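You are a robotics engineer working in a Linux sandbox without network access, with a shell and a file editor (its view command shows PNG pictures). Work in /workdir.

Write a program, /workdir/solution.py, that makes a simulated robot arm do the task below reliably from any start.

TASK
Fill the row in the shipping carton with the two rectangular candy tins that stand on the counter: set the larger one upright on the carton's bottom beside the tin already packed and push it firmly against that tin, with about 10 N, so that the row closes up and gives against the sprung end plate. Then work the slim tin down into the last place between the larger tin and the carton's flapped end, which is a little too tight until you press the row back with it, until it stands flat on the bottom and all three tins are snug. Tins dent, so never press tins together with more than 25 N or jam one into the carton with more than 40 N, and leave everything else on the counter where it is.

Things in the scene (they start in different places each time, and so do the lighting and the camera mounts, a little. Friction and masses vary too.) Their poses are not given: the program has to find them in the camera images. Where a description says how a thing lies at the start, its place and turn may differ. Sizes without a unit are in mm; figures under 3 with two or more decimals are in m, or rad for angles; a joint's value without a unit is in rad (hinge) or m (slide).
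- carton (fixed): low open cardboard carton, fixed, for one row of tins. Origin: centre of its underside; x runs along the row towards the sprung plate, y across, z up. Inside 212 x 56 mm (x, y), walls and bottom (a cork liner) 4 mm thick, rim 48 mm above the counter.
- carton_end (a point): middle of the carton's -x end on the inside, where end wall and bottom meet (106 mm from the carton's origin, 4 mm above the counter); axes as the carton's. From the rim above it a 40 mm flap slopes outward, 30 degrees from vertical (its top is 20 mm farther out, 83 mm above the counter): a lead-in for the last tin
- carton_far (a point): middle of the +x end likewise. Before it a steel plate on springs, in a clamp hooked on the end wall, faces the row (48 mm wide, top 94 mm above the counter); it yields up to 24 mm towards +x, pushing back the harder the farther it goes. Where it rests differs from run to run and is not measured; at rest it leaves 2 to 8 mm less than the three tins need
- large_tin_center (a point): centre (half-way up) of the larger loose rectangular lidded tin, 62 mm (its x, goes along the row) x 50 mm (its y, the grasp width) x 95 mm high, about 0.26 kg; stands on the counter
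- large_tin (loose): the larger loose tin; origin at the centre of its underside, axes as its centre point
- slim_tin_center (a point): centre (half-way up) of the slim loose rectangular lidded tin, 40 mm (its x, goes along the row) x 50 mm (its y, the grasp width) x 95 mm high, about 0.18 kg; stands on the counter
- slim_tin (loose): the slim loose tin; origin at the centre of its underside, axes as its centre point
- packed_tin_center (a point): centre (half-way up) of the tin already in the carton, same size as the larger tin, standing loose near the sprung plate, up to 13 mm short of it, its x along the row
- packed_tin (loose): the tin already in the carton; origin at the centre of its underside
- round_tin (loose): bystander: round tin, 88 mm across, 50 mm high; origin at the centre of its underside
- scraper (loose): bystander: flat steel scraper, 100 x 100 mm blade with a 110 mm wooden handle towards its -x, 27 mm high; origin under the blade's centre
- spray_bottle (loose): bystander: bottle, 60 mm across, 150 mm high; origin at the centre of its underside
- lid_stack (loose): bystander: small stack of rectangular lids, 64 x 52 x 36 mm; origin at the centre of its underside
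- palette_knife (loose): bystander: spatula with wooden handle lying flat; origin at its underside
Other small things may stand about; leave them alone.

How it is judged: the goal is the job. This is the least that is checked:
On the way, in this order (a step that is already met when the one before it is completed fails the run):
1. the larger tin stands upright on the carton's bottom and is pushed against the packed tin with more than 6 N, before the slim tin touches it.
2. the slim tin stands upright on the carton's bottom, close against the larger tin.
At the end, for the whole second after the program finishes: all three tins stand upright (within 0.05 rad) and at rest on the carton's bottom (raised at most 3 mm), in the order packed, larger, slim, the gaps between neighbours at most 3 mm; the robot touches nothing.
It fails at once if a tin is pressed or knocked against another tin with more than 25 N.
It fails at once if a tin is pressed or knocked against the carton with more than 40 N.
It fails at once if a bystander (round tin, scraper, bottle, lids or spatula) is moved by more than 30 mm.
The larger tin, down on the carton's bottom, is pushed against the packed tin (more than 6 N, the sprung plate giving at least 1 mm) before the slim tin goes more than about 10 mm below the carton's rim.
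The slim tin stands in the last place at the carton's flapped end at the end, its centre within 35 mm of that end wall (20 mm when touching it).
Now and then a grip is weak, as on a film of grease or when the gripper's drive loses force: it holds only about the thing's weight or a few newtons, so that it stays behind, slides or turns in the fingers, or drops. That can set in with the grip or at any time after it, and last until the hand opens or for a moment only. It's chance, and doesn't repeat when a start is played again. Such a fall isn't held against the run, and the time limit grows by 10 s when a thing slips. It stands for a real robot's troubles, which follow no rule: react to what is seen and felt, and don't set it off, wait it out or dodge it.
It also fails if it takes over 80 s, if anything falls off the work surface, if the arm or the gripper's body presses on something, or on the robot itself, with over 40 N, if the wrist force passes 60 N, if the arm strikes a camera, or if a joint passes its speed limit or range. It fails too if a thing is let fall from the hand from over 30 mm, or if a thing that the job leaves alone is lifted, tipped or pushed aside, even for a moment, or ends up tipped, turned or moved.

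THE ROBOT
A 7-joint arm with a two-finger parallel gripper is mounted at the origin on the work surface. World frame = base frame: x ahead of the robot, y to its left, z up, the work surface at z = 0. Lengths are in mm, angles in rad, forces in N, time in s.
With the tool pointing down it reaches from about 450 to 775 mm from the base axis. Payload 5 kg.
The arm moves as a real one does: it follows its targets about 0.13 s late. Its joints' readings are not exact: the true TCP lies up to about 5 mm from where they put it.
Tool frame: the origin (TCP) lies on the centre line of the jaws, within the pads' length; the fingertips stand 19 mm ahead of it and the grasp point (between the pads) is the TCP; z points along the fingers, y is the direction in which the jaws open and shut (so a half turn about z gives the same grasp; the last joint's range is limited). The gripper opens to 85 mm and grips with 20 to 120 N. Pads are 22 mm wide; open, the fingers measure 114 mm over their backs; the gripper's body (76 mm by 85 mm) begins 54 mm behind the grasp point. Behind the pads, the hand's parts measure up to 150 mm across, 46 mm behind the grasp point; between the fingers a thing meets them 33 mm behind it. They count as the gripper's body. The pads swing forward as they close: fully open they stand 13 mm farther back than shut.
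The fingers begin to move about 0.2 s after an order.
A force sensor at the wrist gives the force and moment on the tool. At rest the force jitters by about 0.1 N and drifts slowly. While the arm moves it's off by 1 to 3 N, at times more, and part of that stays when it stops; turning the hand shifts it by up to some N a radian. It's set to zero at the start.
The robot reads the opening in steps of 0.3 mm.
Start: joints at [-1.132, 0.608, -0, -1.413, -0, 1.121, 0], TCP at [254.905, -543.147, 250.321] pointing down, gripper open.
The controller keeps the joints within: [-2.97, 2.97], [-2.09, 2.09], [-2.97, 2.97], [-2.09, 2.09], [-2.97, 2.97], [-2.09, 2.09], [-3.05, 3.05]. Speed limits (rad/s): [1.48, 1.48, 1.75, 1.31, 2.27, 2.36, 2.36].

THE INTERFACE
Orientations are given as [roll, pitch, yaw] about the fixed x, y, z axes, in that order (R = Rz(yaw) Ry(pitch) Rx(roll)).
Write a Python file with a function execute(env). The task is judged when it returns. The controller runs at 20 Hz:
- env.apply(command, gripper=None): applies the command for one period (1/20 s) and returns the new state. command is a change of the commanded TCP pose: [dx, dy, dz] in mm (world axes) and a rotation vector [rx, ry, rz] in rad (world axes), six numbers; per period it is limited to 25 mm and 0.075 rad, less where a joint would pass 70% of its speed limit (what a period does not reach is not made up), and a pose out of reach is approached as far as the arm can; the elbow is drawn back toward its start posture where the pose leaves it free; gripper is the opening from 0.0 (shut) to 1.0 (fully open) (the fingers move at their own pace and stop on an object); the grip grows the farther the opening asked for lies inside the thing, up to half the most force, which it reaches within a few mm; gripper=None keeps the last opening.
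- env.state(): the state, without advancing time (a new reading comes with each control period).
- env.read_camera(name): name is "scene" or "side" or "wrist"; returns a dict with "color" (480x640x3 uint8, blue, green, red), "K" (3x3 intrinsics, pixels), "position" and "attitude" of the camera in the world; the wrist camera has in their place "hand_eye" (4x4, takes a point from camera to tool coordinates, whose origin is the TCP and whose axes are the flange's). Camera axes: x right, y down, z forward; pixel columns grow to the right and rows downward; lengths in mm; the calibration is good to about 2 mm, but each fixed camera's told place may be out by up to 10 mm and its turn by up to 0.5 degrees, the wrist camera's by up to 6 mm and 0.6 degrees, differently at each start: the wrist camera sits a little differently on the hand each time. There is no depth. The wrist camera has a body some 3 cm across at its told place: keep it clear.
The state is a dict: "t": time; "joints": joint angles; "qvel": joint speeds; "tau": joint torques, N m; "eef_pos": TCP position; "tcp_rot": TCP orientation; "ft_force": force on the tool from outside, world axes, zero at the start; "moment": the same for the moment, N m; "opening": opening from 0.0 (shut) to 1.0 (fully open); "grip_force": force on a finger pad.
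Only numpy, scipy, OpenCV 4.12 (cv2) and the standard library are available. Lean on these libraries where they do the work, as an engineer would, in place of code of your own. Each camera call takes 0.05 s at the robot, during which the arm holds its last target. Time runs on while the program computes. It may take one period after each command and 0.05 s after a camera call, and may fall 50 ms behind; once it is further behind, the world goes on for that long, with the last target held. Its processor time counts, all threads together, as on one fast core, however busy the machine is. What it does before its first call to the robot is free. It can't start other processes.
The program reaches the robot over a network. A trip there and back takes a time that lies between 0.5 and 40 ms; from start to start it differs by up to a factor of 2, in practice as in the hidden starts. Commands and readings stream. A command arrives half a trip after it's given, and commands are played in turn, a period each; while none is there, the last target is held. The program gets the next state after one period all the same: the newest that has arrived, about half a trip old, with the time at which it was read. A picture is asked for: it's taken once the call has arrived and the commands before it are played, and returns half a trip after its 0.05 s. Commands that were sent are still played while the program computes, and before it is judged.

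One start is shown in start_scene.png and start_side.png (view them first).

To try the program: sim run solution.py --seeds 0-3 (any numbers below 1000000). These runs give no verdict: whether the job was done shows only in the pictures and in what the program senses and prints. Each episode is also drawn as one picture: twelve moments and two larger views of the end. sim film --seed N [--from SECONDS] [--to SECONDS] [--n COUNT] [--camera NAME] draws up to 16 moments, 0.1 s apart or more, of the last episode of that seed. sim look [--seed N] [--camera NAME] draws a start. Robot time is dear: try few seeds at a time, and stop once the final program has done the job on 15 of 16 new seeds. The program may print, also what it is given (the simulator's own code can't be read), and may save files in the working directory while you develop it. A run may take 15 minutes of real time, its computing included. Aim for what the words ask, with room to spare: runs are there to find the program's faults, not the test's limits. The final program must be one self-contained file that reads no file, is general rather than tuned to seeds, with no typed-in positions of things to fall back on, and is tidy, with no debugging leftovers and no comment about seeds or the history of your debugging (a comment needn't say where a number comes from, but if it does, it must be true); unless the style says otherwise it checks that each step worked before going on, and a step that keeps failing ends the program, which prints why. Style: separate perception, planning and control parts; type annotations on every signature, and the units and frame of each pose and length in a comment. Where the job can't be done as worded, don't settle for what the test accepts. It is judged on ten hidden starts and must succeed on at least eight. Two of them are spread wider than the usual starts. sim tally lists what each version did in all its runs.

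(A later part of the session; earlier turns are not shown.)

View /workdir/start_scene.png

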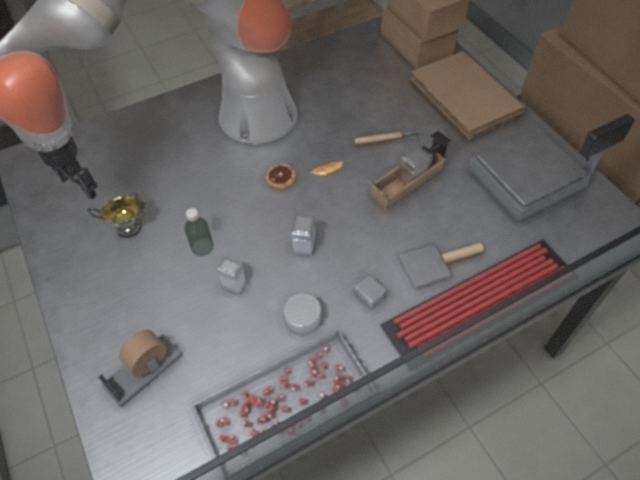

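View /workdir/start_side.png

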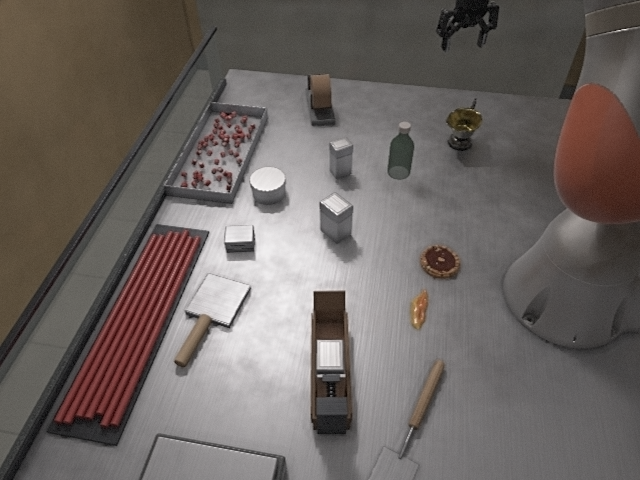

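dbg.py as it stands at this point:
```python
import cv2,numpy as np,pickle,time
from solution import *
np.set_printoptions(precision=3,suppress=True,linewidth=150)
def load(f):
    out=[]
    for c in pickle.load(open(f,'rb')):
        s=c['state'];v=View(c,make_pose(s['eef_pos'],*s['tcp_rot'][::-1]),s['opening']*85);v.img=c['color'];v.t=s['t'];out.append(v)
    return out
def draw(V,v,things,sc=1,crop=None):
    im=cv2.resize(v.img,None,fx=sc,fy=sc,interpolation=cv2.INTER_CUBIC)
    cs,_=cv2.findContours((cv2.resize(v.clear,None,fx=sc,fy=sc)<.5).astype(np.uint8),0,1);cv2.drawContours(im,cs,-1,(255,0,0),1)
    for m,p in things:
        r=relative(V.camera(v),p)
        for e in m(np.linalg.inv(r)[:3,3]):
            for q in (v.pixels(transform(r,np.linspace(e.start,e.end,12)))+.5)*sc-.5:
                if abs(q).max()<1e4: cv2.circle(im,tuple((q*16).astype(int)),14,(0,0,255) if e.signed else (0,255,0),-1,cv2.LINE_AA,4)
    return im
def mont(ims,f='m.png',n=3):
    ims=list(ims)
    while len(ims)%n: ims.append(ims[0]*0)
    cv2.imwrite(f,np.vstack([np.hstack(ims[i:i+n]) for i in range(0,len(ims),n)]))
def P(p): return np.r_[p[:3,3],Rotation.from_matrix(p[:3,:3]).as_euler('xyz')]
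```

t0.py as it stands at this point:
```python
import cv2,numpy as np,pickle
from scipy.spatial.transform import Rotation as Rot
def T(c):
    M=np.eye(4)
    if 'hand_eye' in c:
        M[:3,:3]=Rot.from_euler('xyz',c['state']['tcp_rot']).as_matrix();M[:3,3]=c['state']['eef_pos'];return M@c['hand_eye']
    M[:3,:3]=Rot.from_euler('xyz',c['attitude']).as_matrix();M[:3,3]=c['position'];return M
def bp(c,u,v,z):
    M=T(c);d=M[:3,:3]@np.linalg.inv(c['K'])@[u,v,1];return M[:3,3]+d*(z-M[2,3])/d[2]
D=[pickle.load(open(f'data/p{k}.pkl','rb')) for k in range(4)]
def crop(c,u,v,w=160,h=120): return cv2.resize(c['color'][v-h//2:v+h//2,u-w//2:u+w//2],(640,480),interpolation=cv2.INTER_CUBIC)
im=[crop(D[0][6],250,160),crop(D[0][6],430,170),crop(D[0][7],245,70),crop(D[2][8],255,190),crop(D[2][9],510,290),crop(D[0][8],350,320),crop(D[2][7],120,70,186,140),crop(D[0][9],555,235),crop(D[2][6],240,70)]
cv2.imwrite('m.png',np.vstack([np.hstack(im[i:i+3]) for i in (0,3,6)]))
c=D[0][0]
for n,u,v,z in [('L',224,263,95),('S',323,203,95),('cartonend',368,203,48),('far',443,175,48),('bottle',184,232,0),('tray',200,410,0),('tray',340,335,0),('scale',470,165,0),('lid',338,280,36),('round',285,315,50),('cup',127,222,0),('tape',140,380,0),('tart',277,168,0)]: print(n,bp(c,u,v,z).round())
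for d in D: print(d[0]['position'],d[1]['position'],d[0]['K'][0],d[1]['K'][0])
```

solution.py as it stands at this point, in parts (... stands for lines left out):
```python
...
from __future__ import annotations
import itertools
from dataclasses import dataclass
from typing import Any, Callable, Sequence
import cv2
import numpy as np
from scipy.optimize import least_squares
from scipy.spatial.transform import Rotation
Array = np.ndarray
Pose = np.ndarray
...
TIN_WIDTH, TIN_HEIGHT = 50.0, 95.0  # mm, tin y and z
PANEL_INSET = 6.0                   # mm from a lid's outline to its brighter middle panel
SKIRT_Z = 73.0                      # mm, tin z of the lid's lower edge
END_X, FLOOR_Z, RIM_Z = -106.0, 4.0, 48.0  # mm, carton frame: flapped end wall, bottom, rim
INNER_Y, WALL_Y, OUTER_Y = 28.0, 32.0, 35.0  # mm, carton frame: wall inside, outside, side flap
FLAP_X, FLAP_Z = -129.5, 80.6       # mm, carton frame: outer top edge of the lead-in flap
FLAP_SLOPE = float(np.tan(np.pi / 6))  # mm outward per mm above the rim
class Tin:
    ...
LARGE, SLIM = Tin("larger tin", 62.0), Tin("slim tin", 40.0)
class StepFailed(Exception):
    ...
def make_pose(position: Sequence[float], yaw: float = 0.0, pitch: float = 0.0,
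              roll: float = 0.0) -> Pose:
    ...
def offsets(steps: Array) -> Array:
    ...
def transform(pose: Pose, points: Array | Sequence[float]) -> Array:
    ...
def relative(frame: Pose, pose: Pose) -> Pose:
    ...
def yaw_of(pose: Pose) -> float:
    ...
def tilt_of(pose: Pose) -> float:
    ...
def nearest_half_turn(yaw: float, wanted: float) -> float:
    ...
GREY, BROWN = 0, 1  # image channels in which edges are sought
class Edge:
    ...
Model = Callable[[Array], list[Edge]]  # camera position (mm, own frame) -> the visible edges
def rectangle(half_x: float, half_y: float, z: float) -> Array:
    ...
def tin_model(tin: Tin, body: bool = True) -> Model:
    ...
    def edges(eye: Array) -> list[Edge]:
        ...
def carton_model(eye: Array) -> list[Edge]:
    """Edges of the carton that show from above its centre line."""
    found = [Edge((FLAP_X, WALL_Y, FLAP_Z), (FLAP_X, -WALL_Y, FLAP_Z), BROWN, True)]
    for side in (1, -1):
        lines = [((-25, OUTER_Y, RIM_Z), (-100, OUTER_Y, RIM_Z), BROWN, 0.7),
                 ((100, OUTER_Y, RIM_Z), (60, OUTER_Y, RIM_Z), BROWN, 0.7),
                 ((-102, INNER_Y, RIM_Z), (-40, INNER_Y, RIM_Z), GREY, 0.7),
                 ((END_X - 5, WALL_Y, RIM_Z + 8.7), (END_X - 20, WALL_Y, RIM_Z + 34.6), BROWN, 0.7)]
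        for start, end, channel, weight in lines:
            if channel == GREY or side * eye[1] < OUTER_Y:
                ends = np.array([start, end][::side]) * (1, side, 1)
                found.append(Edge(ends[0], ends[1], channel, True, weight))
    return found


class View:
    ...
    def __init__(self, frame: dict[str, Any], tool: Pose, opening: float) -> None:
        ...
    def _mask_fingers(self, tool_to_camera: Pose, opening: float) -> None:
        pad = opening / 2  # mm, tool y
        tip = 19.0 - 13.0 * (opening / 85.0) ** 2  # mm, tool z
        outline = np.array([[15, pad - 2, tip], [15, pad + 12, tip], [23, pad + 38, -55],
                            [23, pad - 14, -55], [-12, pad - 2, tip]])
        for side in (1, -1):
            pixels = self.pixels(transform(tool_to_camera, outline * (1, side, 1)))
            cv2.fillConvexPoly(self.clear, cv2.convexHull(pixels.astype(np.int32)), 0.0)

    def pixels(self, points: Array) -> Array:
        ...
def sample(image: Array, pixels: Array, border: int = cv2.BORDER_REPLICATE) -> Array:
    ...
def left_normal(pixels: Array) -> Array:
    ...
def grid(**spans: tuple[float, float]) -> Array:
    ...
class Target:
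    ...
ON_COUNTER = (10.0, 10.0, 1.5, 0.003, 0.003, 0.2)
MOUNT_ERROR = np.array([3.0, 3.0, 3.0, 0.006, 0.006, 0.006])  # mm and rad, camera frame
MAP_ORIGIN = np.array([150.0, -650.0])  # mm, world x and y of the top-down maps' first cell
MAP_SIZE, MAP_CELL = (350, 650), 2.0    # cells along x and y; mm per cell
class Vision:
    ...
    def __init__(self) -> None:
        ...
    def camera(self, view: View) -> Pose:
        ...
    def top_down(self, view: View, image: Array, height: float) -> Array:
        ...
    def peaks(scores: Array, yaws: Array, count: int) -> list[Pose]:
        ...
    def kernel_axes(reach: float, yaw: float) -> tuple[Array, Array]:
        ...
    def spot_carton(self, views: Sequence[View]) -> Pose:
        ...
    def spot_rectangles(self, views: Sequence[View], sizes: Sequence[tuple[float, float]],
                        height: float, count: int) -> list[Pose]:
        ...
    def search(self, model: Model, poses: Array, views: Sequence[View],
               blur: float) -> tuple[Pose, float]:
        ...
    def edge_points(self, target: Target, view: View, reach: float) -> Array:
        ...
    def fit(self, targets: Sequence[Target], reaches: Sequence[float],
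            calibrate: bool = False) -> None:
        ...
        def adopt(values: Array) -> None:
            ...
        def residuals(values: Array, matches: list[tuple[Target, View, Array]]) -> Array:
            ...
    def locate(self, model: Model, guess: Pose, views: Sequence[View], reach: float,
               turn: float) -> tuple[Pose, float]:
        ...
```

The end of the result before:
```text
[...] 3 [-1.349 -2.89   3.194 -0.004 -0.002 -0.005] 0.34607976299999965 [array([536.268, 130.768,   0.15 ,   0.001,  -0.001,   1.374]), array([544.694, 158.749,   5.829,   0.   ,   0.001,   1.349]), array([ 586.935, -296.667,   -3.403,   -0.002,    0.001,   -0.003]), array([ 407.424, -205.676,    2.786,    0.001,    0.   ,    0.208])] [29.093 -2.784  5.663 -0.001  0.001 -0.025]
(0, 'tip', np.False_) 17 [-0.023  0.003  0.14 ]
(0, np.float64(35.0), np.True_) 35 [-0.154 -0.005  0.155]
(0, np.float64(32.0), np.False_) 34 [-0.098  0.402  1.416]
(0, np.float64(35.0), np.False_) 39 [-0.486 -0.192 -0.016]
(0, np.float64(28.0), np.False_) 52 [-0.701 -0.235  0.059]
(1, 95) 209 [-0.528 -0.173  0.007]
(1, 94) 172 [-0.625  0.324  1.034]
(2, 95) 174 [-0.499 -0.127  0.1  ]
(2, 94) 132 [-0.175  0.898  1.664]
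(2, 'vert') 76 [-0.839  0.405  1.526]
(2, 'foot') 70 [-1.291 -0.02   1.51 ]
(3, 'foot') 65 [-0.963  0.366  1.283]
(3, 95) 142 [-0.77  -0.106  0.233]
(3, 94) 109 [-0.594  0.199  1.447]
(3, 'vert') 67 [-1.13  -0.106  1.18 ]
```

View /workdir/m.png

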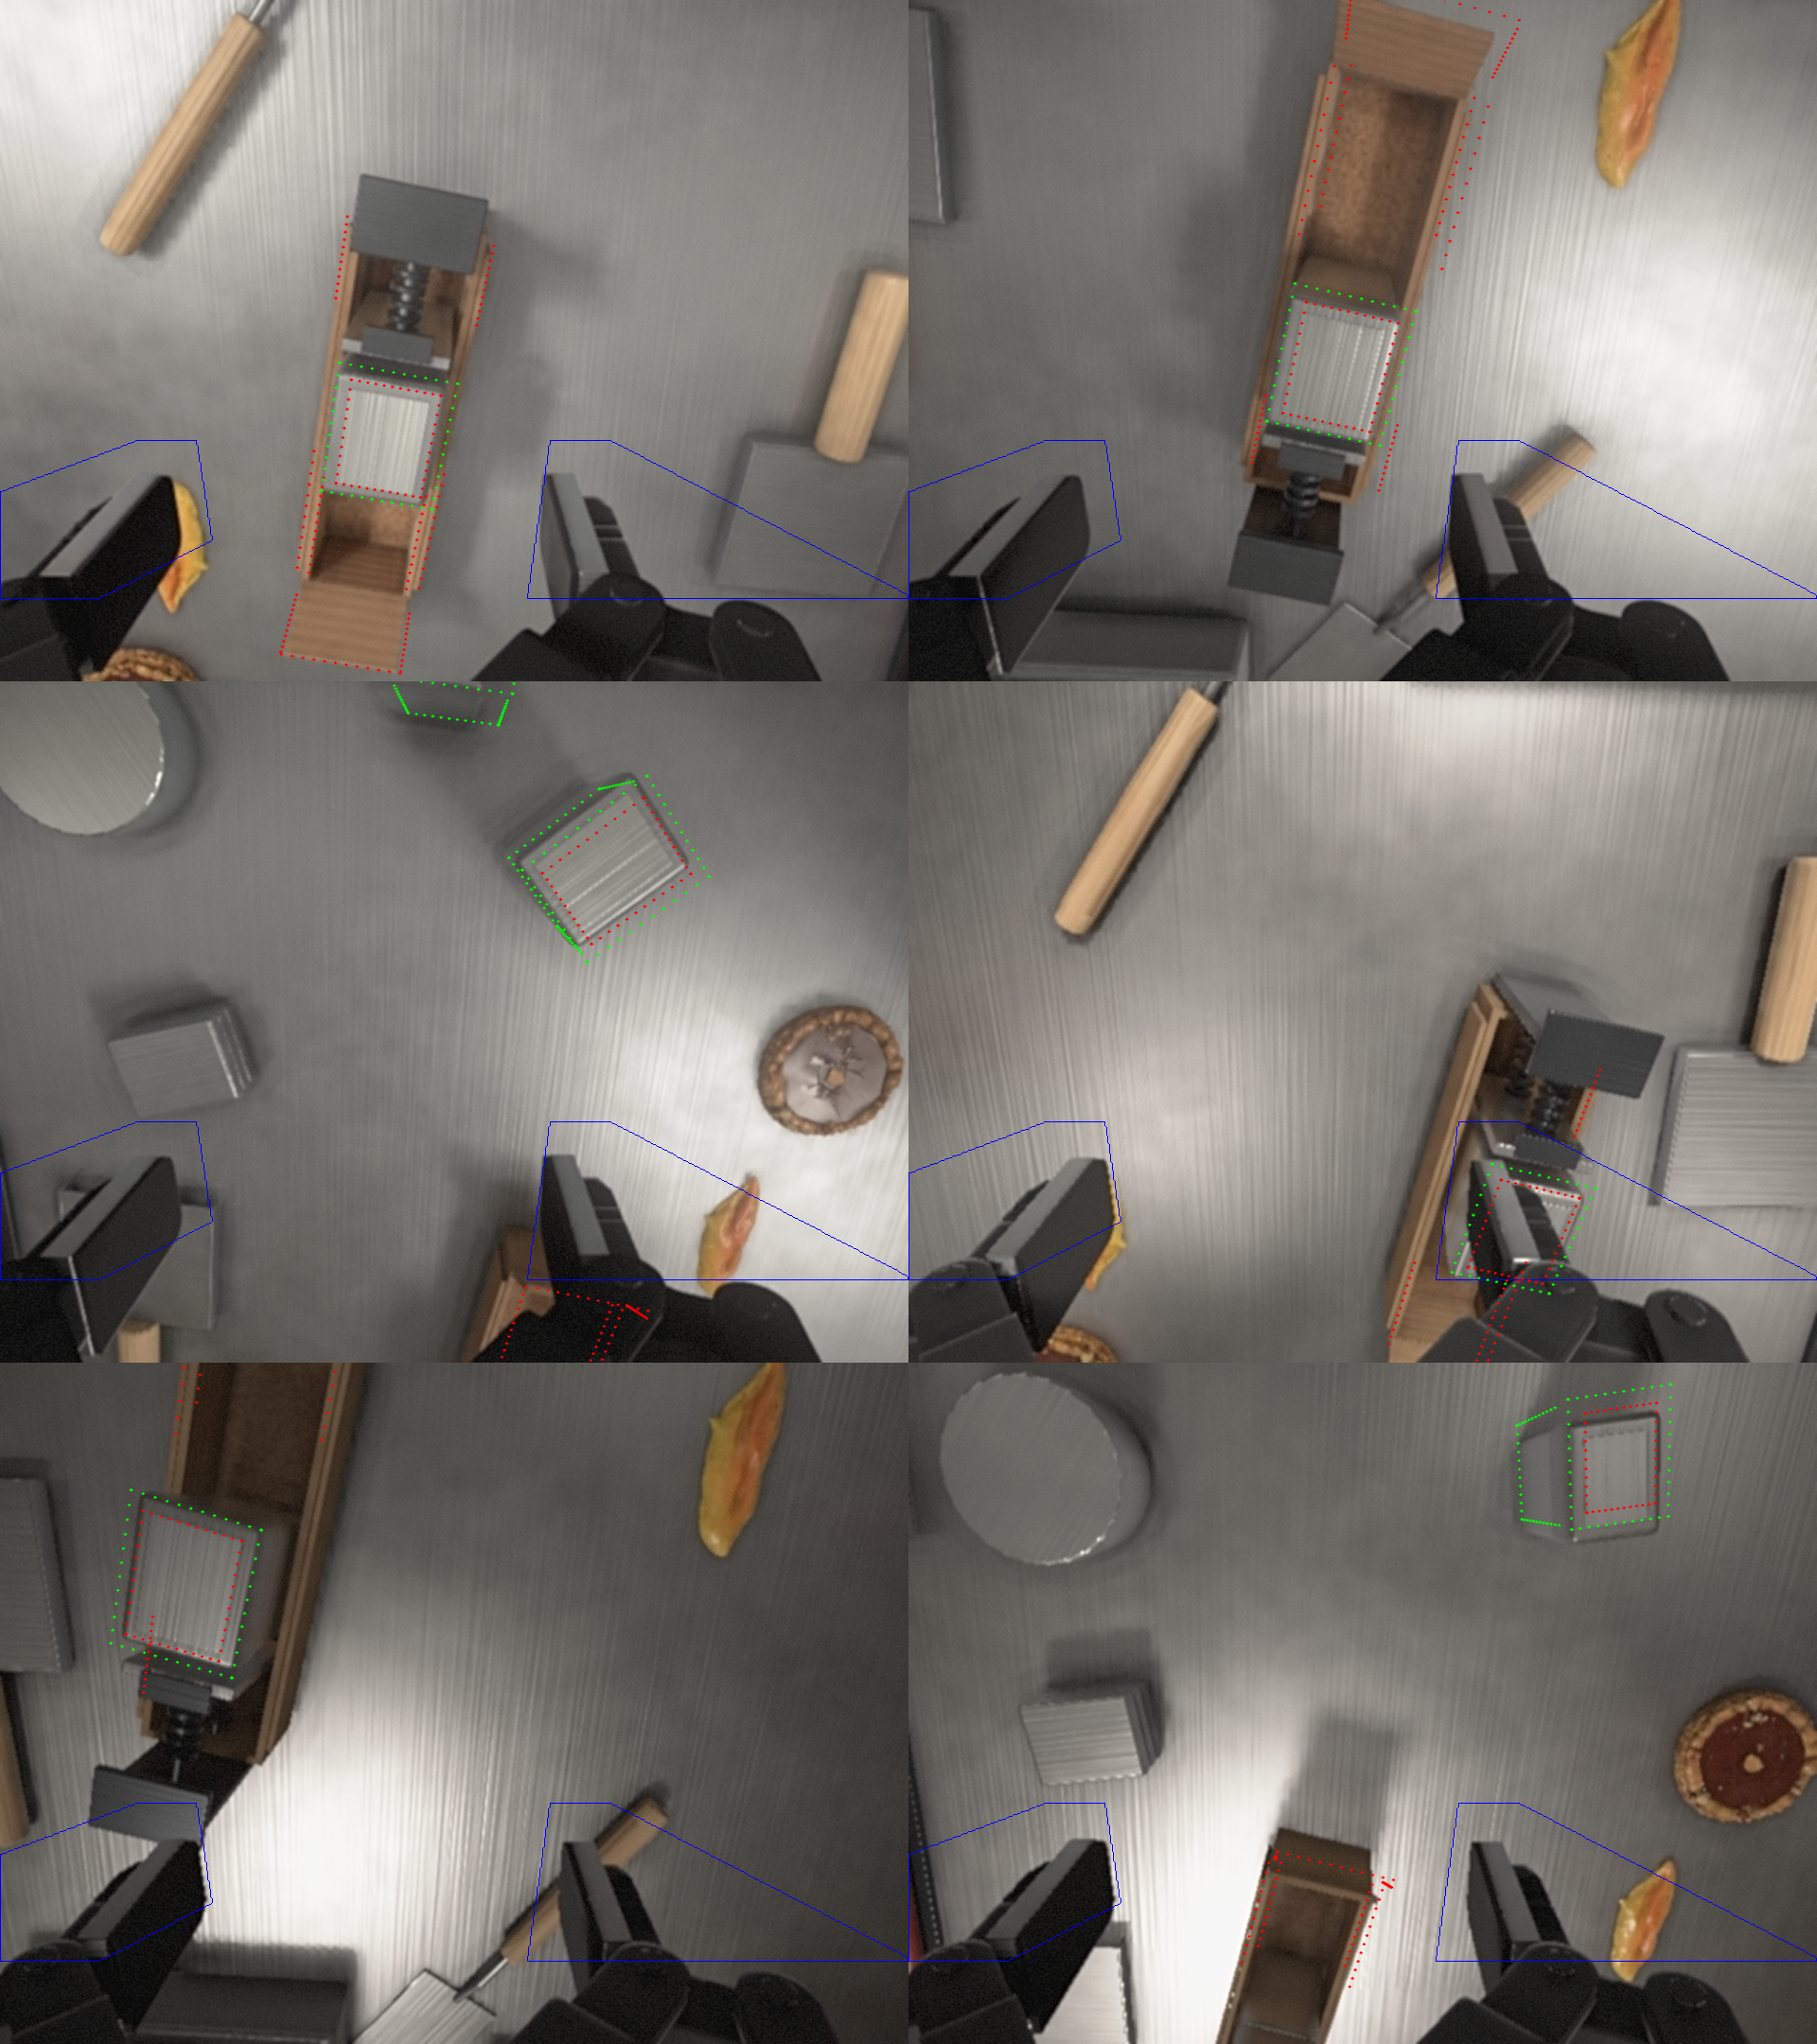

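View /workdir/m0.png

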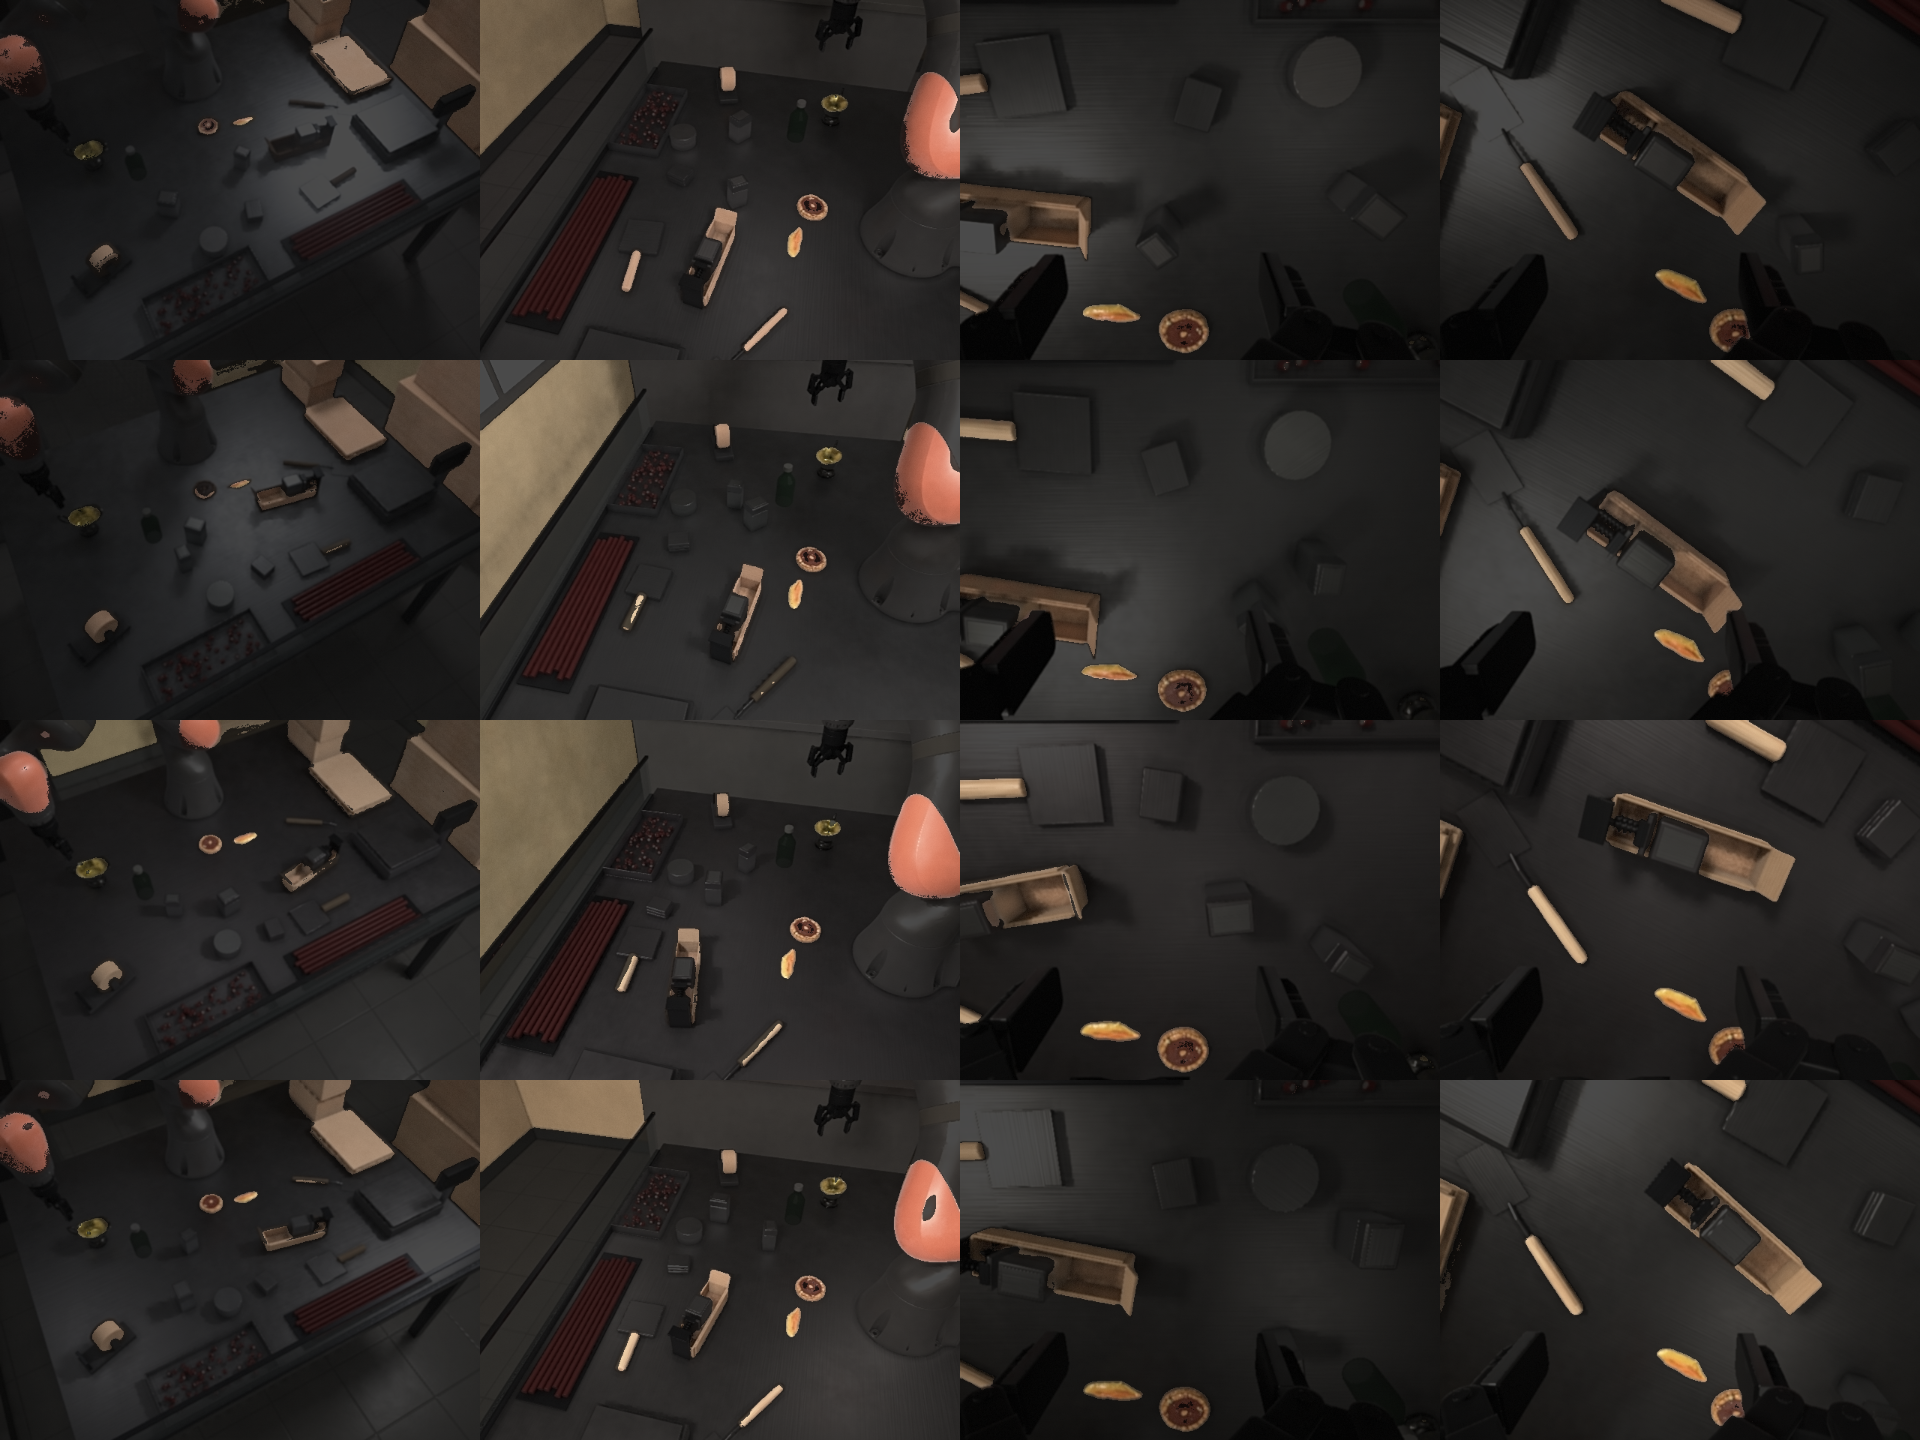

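```bash
cd /workdir; python3 - <<'E'
s=open('part1.py').read()
a=s.index("        outline = np.array([[15");b=s.index("        for side in (1, -1):\n            pixels")
s=s[:a]+'''        outline = np.array([[14, pad - 2, tip], [14, pad + 12, tip], [20, pad + 38, -55],
                            [10, pad + 38, -55], [10, pad - 14, -55], [-12, pad - 2, tip]])
'''+s[b:]
open('part1.py','w').write(s)
E
cat part0.py part1.py > solution.py
cat > t3.py <<'E'
from dbg import *
import solution as S
cv2.setNumThreads(1)
ims=[];ALL=[]
for k in range(4):
    vs=load(f'data/p{k}.pkl');V=Vision()
    c=V.spot_carton(vs[1:5])
    T=[(tin_model(LARGE,False),V.locate(tin_model(LARGE,False),c@make_pose([22,0,4]),vs[4:5],18,.1)[0],LARGE)]
    for tin in (LARGE,SLIM):
        cs=V.spot_rectangles(vs[2:5],[(tin.length-1,49),(tin.length-12,38)],95,6)
        r=[V.locate(tin_model(tin),g,vs[2:5],6,.12) for g in cs if all(np.linalg.norm((g-x[1])[:2,3])>45 for x in T)]
        T.append((tin_model(tin),max(r,key=lambda a:a[1])[0],tin))
    M=[]
    for i,(m,p,tin) in enumerate(T):
        for j,v in enumerate(vs[2:]):
            px=v.pixels(transform(relative(V.camera(v),p),rectangle(30,25,95)))
            if sample(v.clear,px[None],0).min()<.5: continue
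            q,s=V.search(m,p@grid(x=(14,1),y=(14,1),rz=(.05,.05),z=(6,6)),[v],1.3)
            t=Target(m,q,[v],(10,10,10,.01,.01,.2));V.fit([t],(3,2));s=V.search(m,t.pose[None],[v],1.2)[1]
            print(k,i,j,P(t.pose)[[0,1,2,5]],round(s,2),px.mean(0).round())
            M.append((i,v,V.edge_points(t,v,2),tin))
            u=px.mean(0).astype(int);im=cv2.copyMakeBorder(draw(V,v,[(m,t.pose)],2),200,200,200,200,0);ims.append(im[2*u[1]+90:2*u[1]+310,2*u[0]+90:2*u[0]+310])
    ALL.append((T,M))
mont(ims,n=8)
def res(x,show=False):
    k1,f,inset,out=x[:4];o=[];x=x[4:].reshape(4,4,6)
    for (T,M),y in zip(ALL,x):
        ch=offsets(y*np.array([ON_COUNTER]*3+[MOUNT_ERROR]));o.append(.3*y.ravel())
        if show: print(P(ch[3]),[(T[i][1]@ch[i])[2,3].round(1) for i in range(3)])
        for i,v,r,tin in M:
            p=r[:,:3].copy();h=np.array([tin.length/2,25])
            for sel,hh,d in((p[:,2]==95,h-6,-inset),(p[:,2]==93.5,h,out)):
                p[:,:2]+=sel[:,None]*(abs(abs(p[:,:2])-hh)<1e-6)*np.sign(p[:,:2])*d
            pc=transform(relative(v.told@ch[3],T[i][1]@ch[i]),p);n=pc[:,:2]/pc[:,2:];n=n*(1+f+k1*(n**2).sum(1,keepdims=True))
            m=((n*v.K[0,0]+v.K[:2,2]-r[:,3:5])*r[:,5:7]).sum(1);o.append(m*r[:,7]*2)
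            if show: print(np.median(abs(m[p[:,2]==95])).round(2),end=' ')
    return np.concatenate(o)
for mask in ([0,0,1,1],[1,0,1,1],[1,1,1,1]):
    mk=np.r_[mask,np.ones(96)]
    s=least_squares(lambda x:res(x*mk),np.zeros(100),loss='soft_l1',f_scale=.5,max_nfev=40);print('\n',mask,s.cost,s.x[:4]*mask);res(s.x*mk,True)
E
OMP_NUM_THREADS=1 python3 t3.py
```

View /workdir/m.png

```text
0 0 2 [490.411 217.819 -11.57    1.457] 0.79 [293. 216.]
0 0 4 [493.241 223.131  -7.088   1.456] 0.81 [246. 163.]
0 0 5 [499.294 227.815  -1.666   1.45 ] 0.79 [218. 267.]
0 1 0 [ 523.263 -316.293   18.178    0.934] 0.66 [326. 203.]
0 1 1 [ 508.92  -325.794  -17.979    0.947] 0.68 [561. 289.]
0 2 1 [457.058 -16.236 -17.082   2.206] 0.69 [260. 331.]
1 0 2 [439.955 219.432  18.68    1.409] 0.68 [272. 267.]
1 0 3 [440.995 218.493  19.887   1.404] 0.61 [274. 298.]
1 0 4 [440.509 218.833  14.853   1.413] 0.68 [259. 252.]
1 0 5 [442.383 214.358  18.766   1.412] 0.73 [304. 266.]
1 1 0 [ 442.313 -173.323   18.778    0.729] 0.69 [219. 333.]
1 1 6 [ 444.995 -164.876   12.621    0.728] 0.62 [436. 136.]
1 2 0 [ 518.487 -254.312   20.77     1.518] 0.64 [264. 235.]
1 2 1 [ 502.387 -259.205  -24.906    1.524] 0.58 [494. 295.]
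1 2 7 [ 507.431 -256.634  -18.754    1.517] 0.56 [485. 264.]
2 0 2 [548.133 228.43   25.385   1.731] 0.81 [319. 165.]
2 0 4 [546.779 225.799  -5.318   1.753] 0.75 [238.  63.]
2 0 5 [541.78  222.885  16.469   1.748] 0.72 [132. 263.]
2 1 0 [ 544.909 -105.92   -13.459    1.692] 0.7 [121. 256.]
2 1 1 [ 548.563 -114.613   11.482    1.686] 0.68 [357. 263.]
2 1 6 [ 549.84  -113.889  -12.406    1.694] 0.69 [253. 200.]
2 1 7 [ 543.136 -115.658  -12.738    1.685] 0.67 [283. 215.]
2 2 0 [ 474.051 -286.502   13.423    2.636] 0.63 [316. 260.]
3 0 1 [550.712 143.243  22.578   1.347] 0.67 [ 82. 272.]
3 0 2 [541.958 153.375  25.756   1.352] 0.62 [386. 212.]
3 0 4 [542.254 156.498  18.854   1.343] 0.68 [377.  80.]
3 0 5 [535.708 157.943  17.665   1.342] 0.69 [137. 142.]
3 1 0 [ 588.176 -302.173   18.153   -0.022] 0.63 [278. 139.]
3 1 1 [ 588.144 -303.234    9.884   -0.017] 0.6 [556. 221.]
3 1 7 [ 588.127 -311.649   -9.373   -0.013] 0.59 [579. 150.]
3 2 0 [ 390.479 -193.349  -22.522    0.205] 0.62 [271. 345.]
3 2 6 [ 410.156 -198.23    14.884    0.197] 0.62 [503.  66.]

 [0, 0, 1, 1] 521.4799389130369 [ 0.     0.    -0.392 -0.139]
[ -0.705   0.361 -14.096   0.018   0.003  -0.006] [np.float64(2.8), np.float64(5.8), np.float64(-13.8)]
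0.76 0.1 0.18 1.39 1.0 0.24 [-1.158 -0.986 -0.999  0.004  0.012  0.015] [np.float64(10.7), np.float64(-0.7), np.float64(-2.0)]
0.21 0.26 0.28 1.55 1.58 1.39 0.7 1.16 1.67 [-3.985  2.515 -3.587  0.017  0.017 -0.008] [np.float64(1.1), np.float64(-2.6), np.float64(9.6)]
1.35 1.3 0.37 1.04 0.31 1.7 1.52 0.31 [ 0.566  2.622  4.734  0.024 -0.019 -0.021] [np.float64(5.6), np.float64(-2.6), np.float64(4.5)]
1.22 2.96 0.58 0.55 0.85 0.44 2.94 1.81 0.3 
 [1, 0, 1, 1] 512.6208174166787 [-0.042  0.    -0.412 -0.119]
[ -0.81    0.196 -12.765   0.017   0.004  -0.004] [np.float64(2.7), np.float64(9.8), np.float64(-13.6)]
0.83 0.09 0.21 1.01 0.86 0.21 [-0.949 -1.323  0.887  0.004  0.011  0.013] [np.float64(9.6), np.float64(0.0), np.float64(-2.3)]
0.3 0.3 0.29 1.52 1.48 1.23 0.66 1.04 1.68 [-5.656  1.768 -0.678  0.016  0.021 -0.007] [np.float64(1.9), np.float64(-2.3), np.float64(6.6)]
0.98 0.84 0.5 1.06 0.37 2.19 1.82 0.31 [ 0.648  2.543  9.718  0.023 -0.019 -0.02 ] [np.float64(5.6), np.float64(-1.8), np.float64(3.9)]
2.29 2.58 0.55 0.38 1.3 0.66 2.94 2.58 0.28 
 [1, 1, 1, 1] 512.6109932680232 [-0.042 -0.001 -0.412 -0.12 ]
[ -0.816   0.189 -12.593   0.017   0.004  -0.004] [np.float64(2.7), np.float64(9.8), np.float64(-13.4)]
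0.82 0.09 0.2 1.01 0.86 0.21 [-0.941 -1.307  1.085  0.004  0.011  0.013] [np.float64(9.6), np.float64(0.1), np.float64(-2.2)]
0.3 0.3 0.29 1.52 1.48 1.22 0.66 1.05 1.68 [-5.682  1.734 -0.51   0.015  0.021 -0.007] [np.float64(1.9), np.float64(-2.2), np.float64(6.7)]
0.99 0.84 0.49 1.06 0.37 2.22 1.83 0.31 [ 0.684  2.597  9.928  0.024 -0.019 -0.02 ] [np.float64(5.6), np.float64(-1.8), np.float64(3.8)]
2.32 2.54 0.52 0.38 1.28 0.67 2.94 2.55 0.28
```

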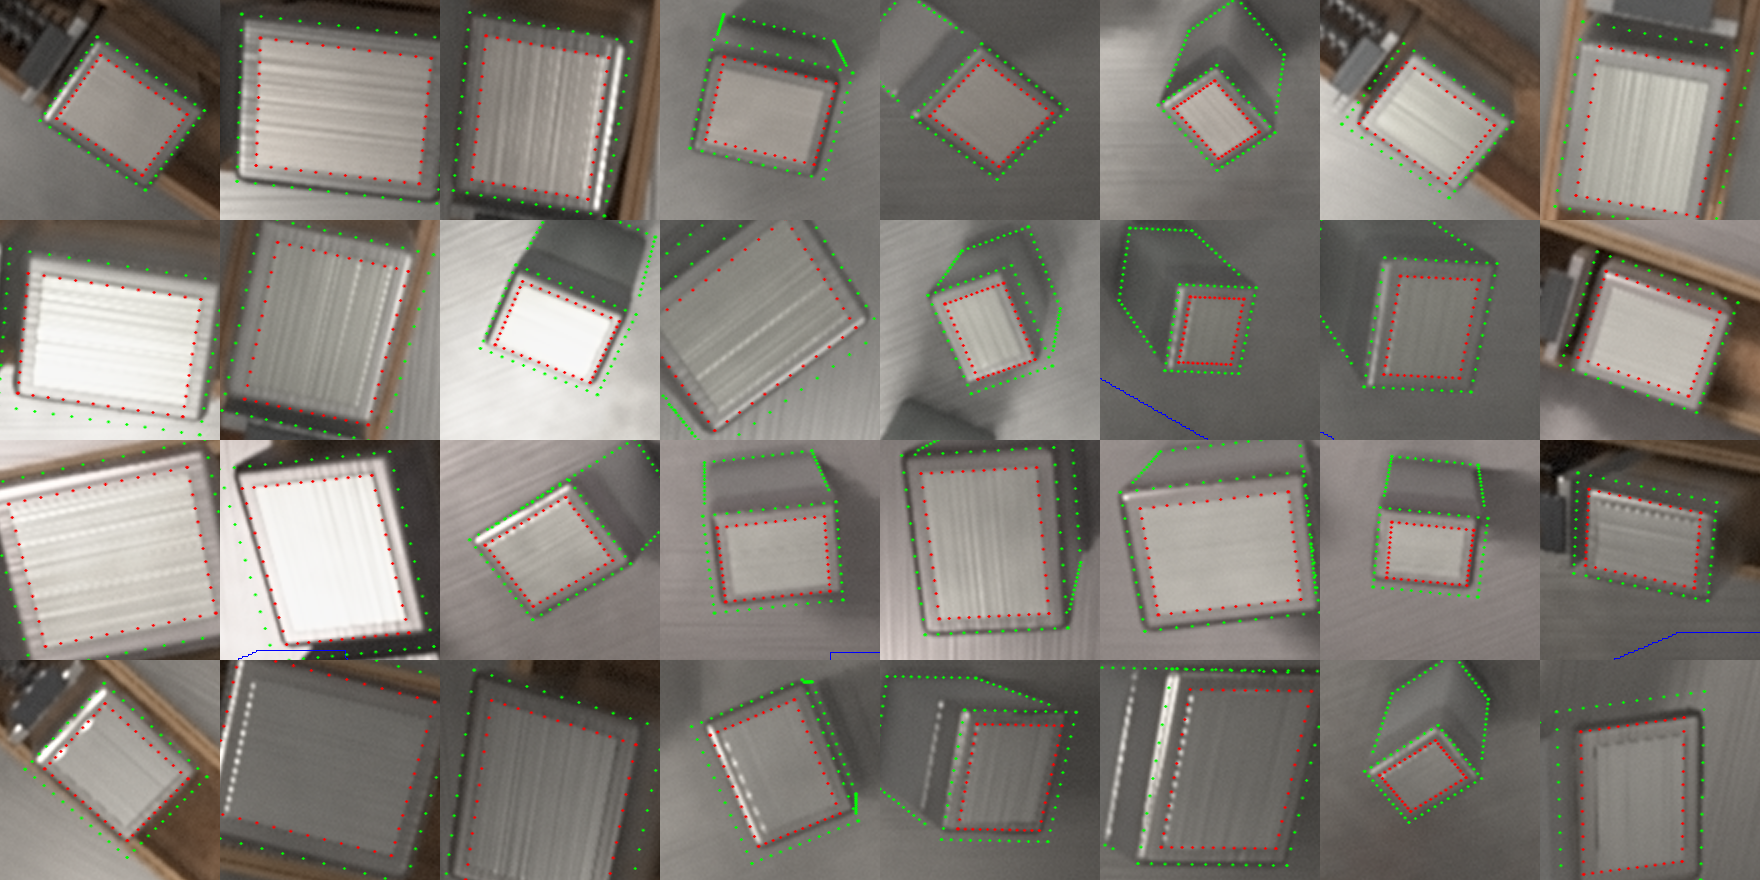

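```bash
cd /workdir; cat > t4.py <<'E'
from dbg import *
sift=cv2.SIFT_create(contrastThreshold=0.015)
def matches(vs):
    F=[sift.detectAndCompute(v.img,cv2.erode((v.clear*255).astype(np.uint8),np.ones((15,15)))) for v in vs];M=[]
    for a,b in itertools.combinations(range(len(vs)),2):
        m=[x for x,y in cv2.BFMatcher().knnMatch(F[a][1],F[b][1],2) if x.distance<.65*y.distance and F[a][0][x.queryIdx].size<10]
        if len(m)>2:
            pa=np.array([F[a][0][x.queryIdx].pt for x in m])-.25;pb=np.array([F[b][0][x.trainIdx].pt for x in m])-.25
            ok=abs(epi(vs[a],vs[b],pa,pb,np.eye(4),0,0))<15;M.append((vs[a],vs[b],pa[ok],pb[ok]))
    return M
def epi(a,b,pa,pb,mt,k1,f):
    def ray(v,p):
        n=(p-v.K[:2,2])/v.K[0,0];n=n/(1+f+k1*(n**2).sum(1,keepdims=True));C=v.told@mt;r=np.c_[n,np.ones(len(n))]@C[:3,:3].T;return C[:3,3],r/np.linalg.norm(r,axis=1,keepdims=True)
    (ca,ra),(cb,rb)=ray(a,pa),ray(b,pb);t=cb-ca;na=np.cross(t,ra);nb=np.cross(t,rb)
    return 442*(na*rb).sum(1)/np.sqrt((na**2+nb**2).sum(1))
if __name__=='__main__':
  VS=[load(f'data/p{k}.pkl') for k in range(4)];MS=[matches(v[2:]) for v in VS];print([sum(len(m[2]) for m in M) for M in MS])
  def res(x):
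    o=[x[2:]*.3]
    for M,y in zip(MS,x[2:].reshape(4,6)):
        mt=offsets(y*MOUNT_ERROR);o+=[epi(*m,mt,x[0],x[1]) for m in M]
    return np.concatenate(o)
  for mask in ([1,1],[1,0],[0,0]):
    mk=np.r_[mask,np.ones(24)];s=least_squares(lambda x:res(x*mk),np.zeros(26),loss='soft_l1');s=least_squares(lambda x:res(x*mk),s.x,loss='cauchy',f_scale=.5);print(mask,s.cost,np.median(abs(s.fun)),s.x[:2]*mask,'\n',s.x[2:].reshape(4,6)*MOUNT_ERROR)
    if mask==[1,0]: np.save('mounts.npy',s.x[2:].reshape(4,6)*MOUNT_ERROR)
E
python3 t4.py
```

```text
[141, 98, 242, 191]
[1, 1] 114.21299959420503 0.2530306428876553 [-0.001 -0.001] 
 [[-2.978 -1.706 -0.515  0.003  0.007  0.005]
 [ 4.146 -1.569 -0.479  0.001  0.     0.004]
 [-0.92   1.35   0.424  0.003  0.004 -0.   ]
 [-0.839 -3.594 -0.813  0.    -0.003 -0.006]]
[1, 0] 114.23363375125432 0.25108975541735246 [-0.002 -0.   ] 
 [[-2.966 -1.942 -0.57   0.003  0.007  0.005]
 [ 4.145 -1.707 -0.513  0.001  0.     0.004]
 [-0.945  1.111  0.357  0.003  0.004 -0.   ]
 [-0.82  -3.816 -0.828 -0.    -0.003 -0.006]]
[0, 0] 114.26051572277802 0.2522705084302062 [ 0. -0.] 
 [[-2.94  -1.913 -0.563  0.003  0.007  0.005]
 [ 4.201 -1.704 -0.513  0.001  0.     0.004]
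 [-0.933  1.065  0.343  0.003  0.004 -0.001]
 [-0.813 -3.896 -0.832 -0.    -0.003 -0.006]]
```

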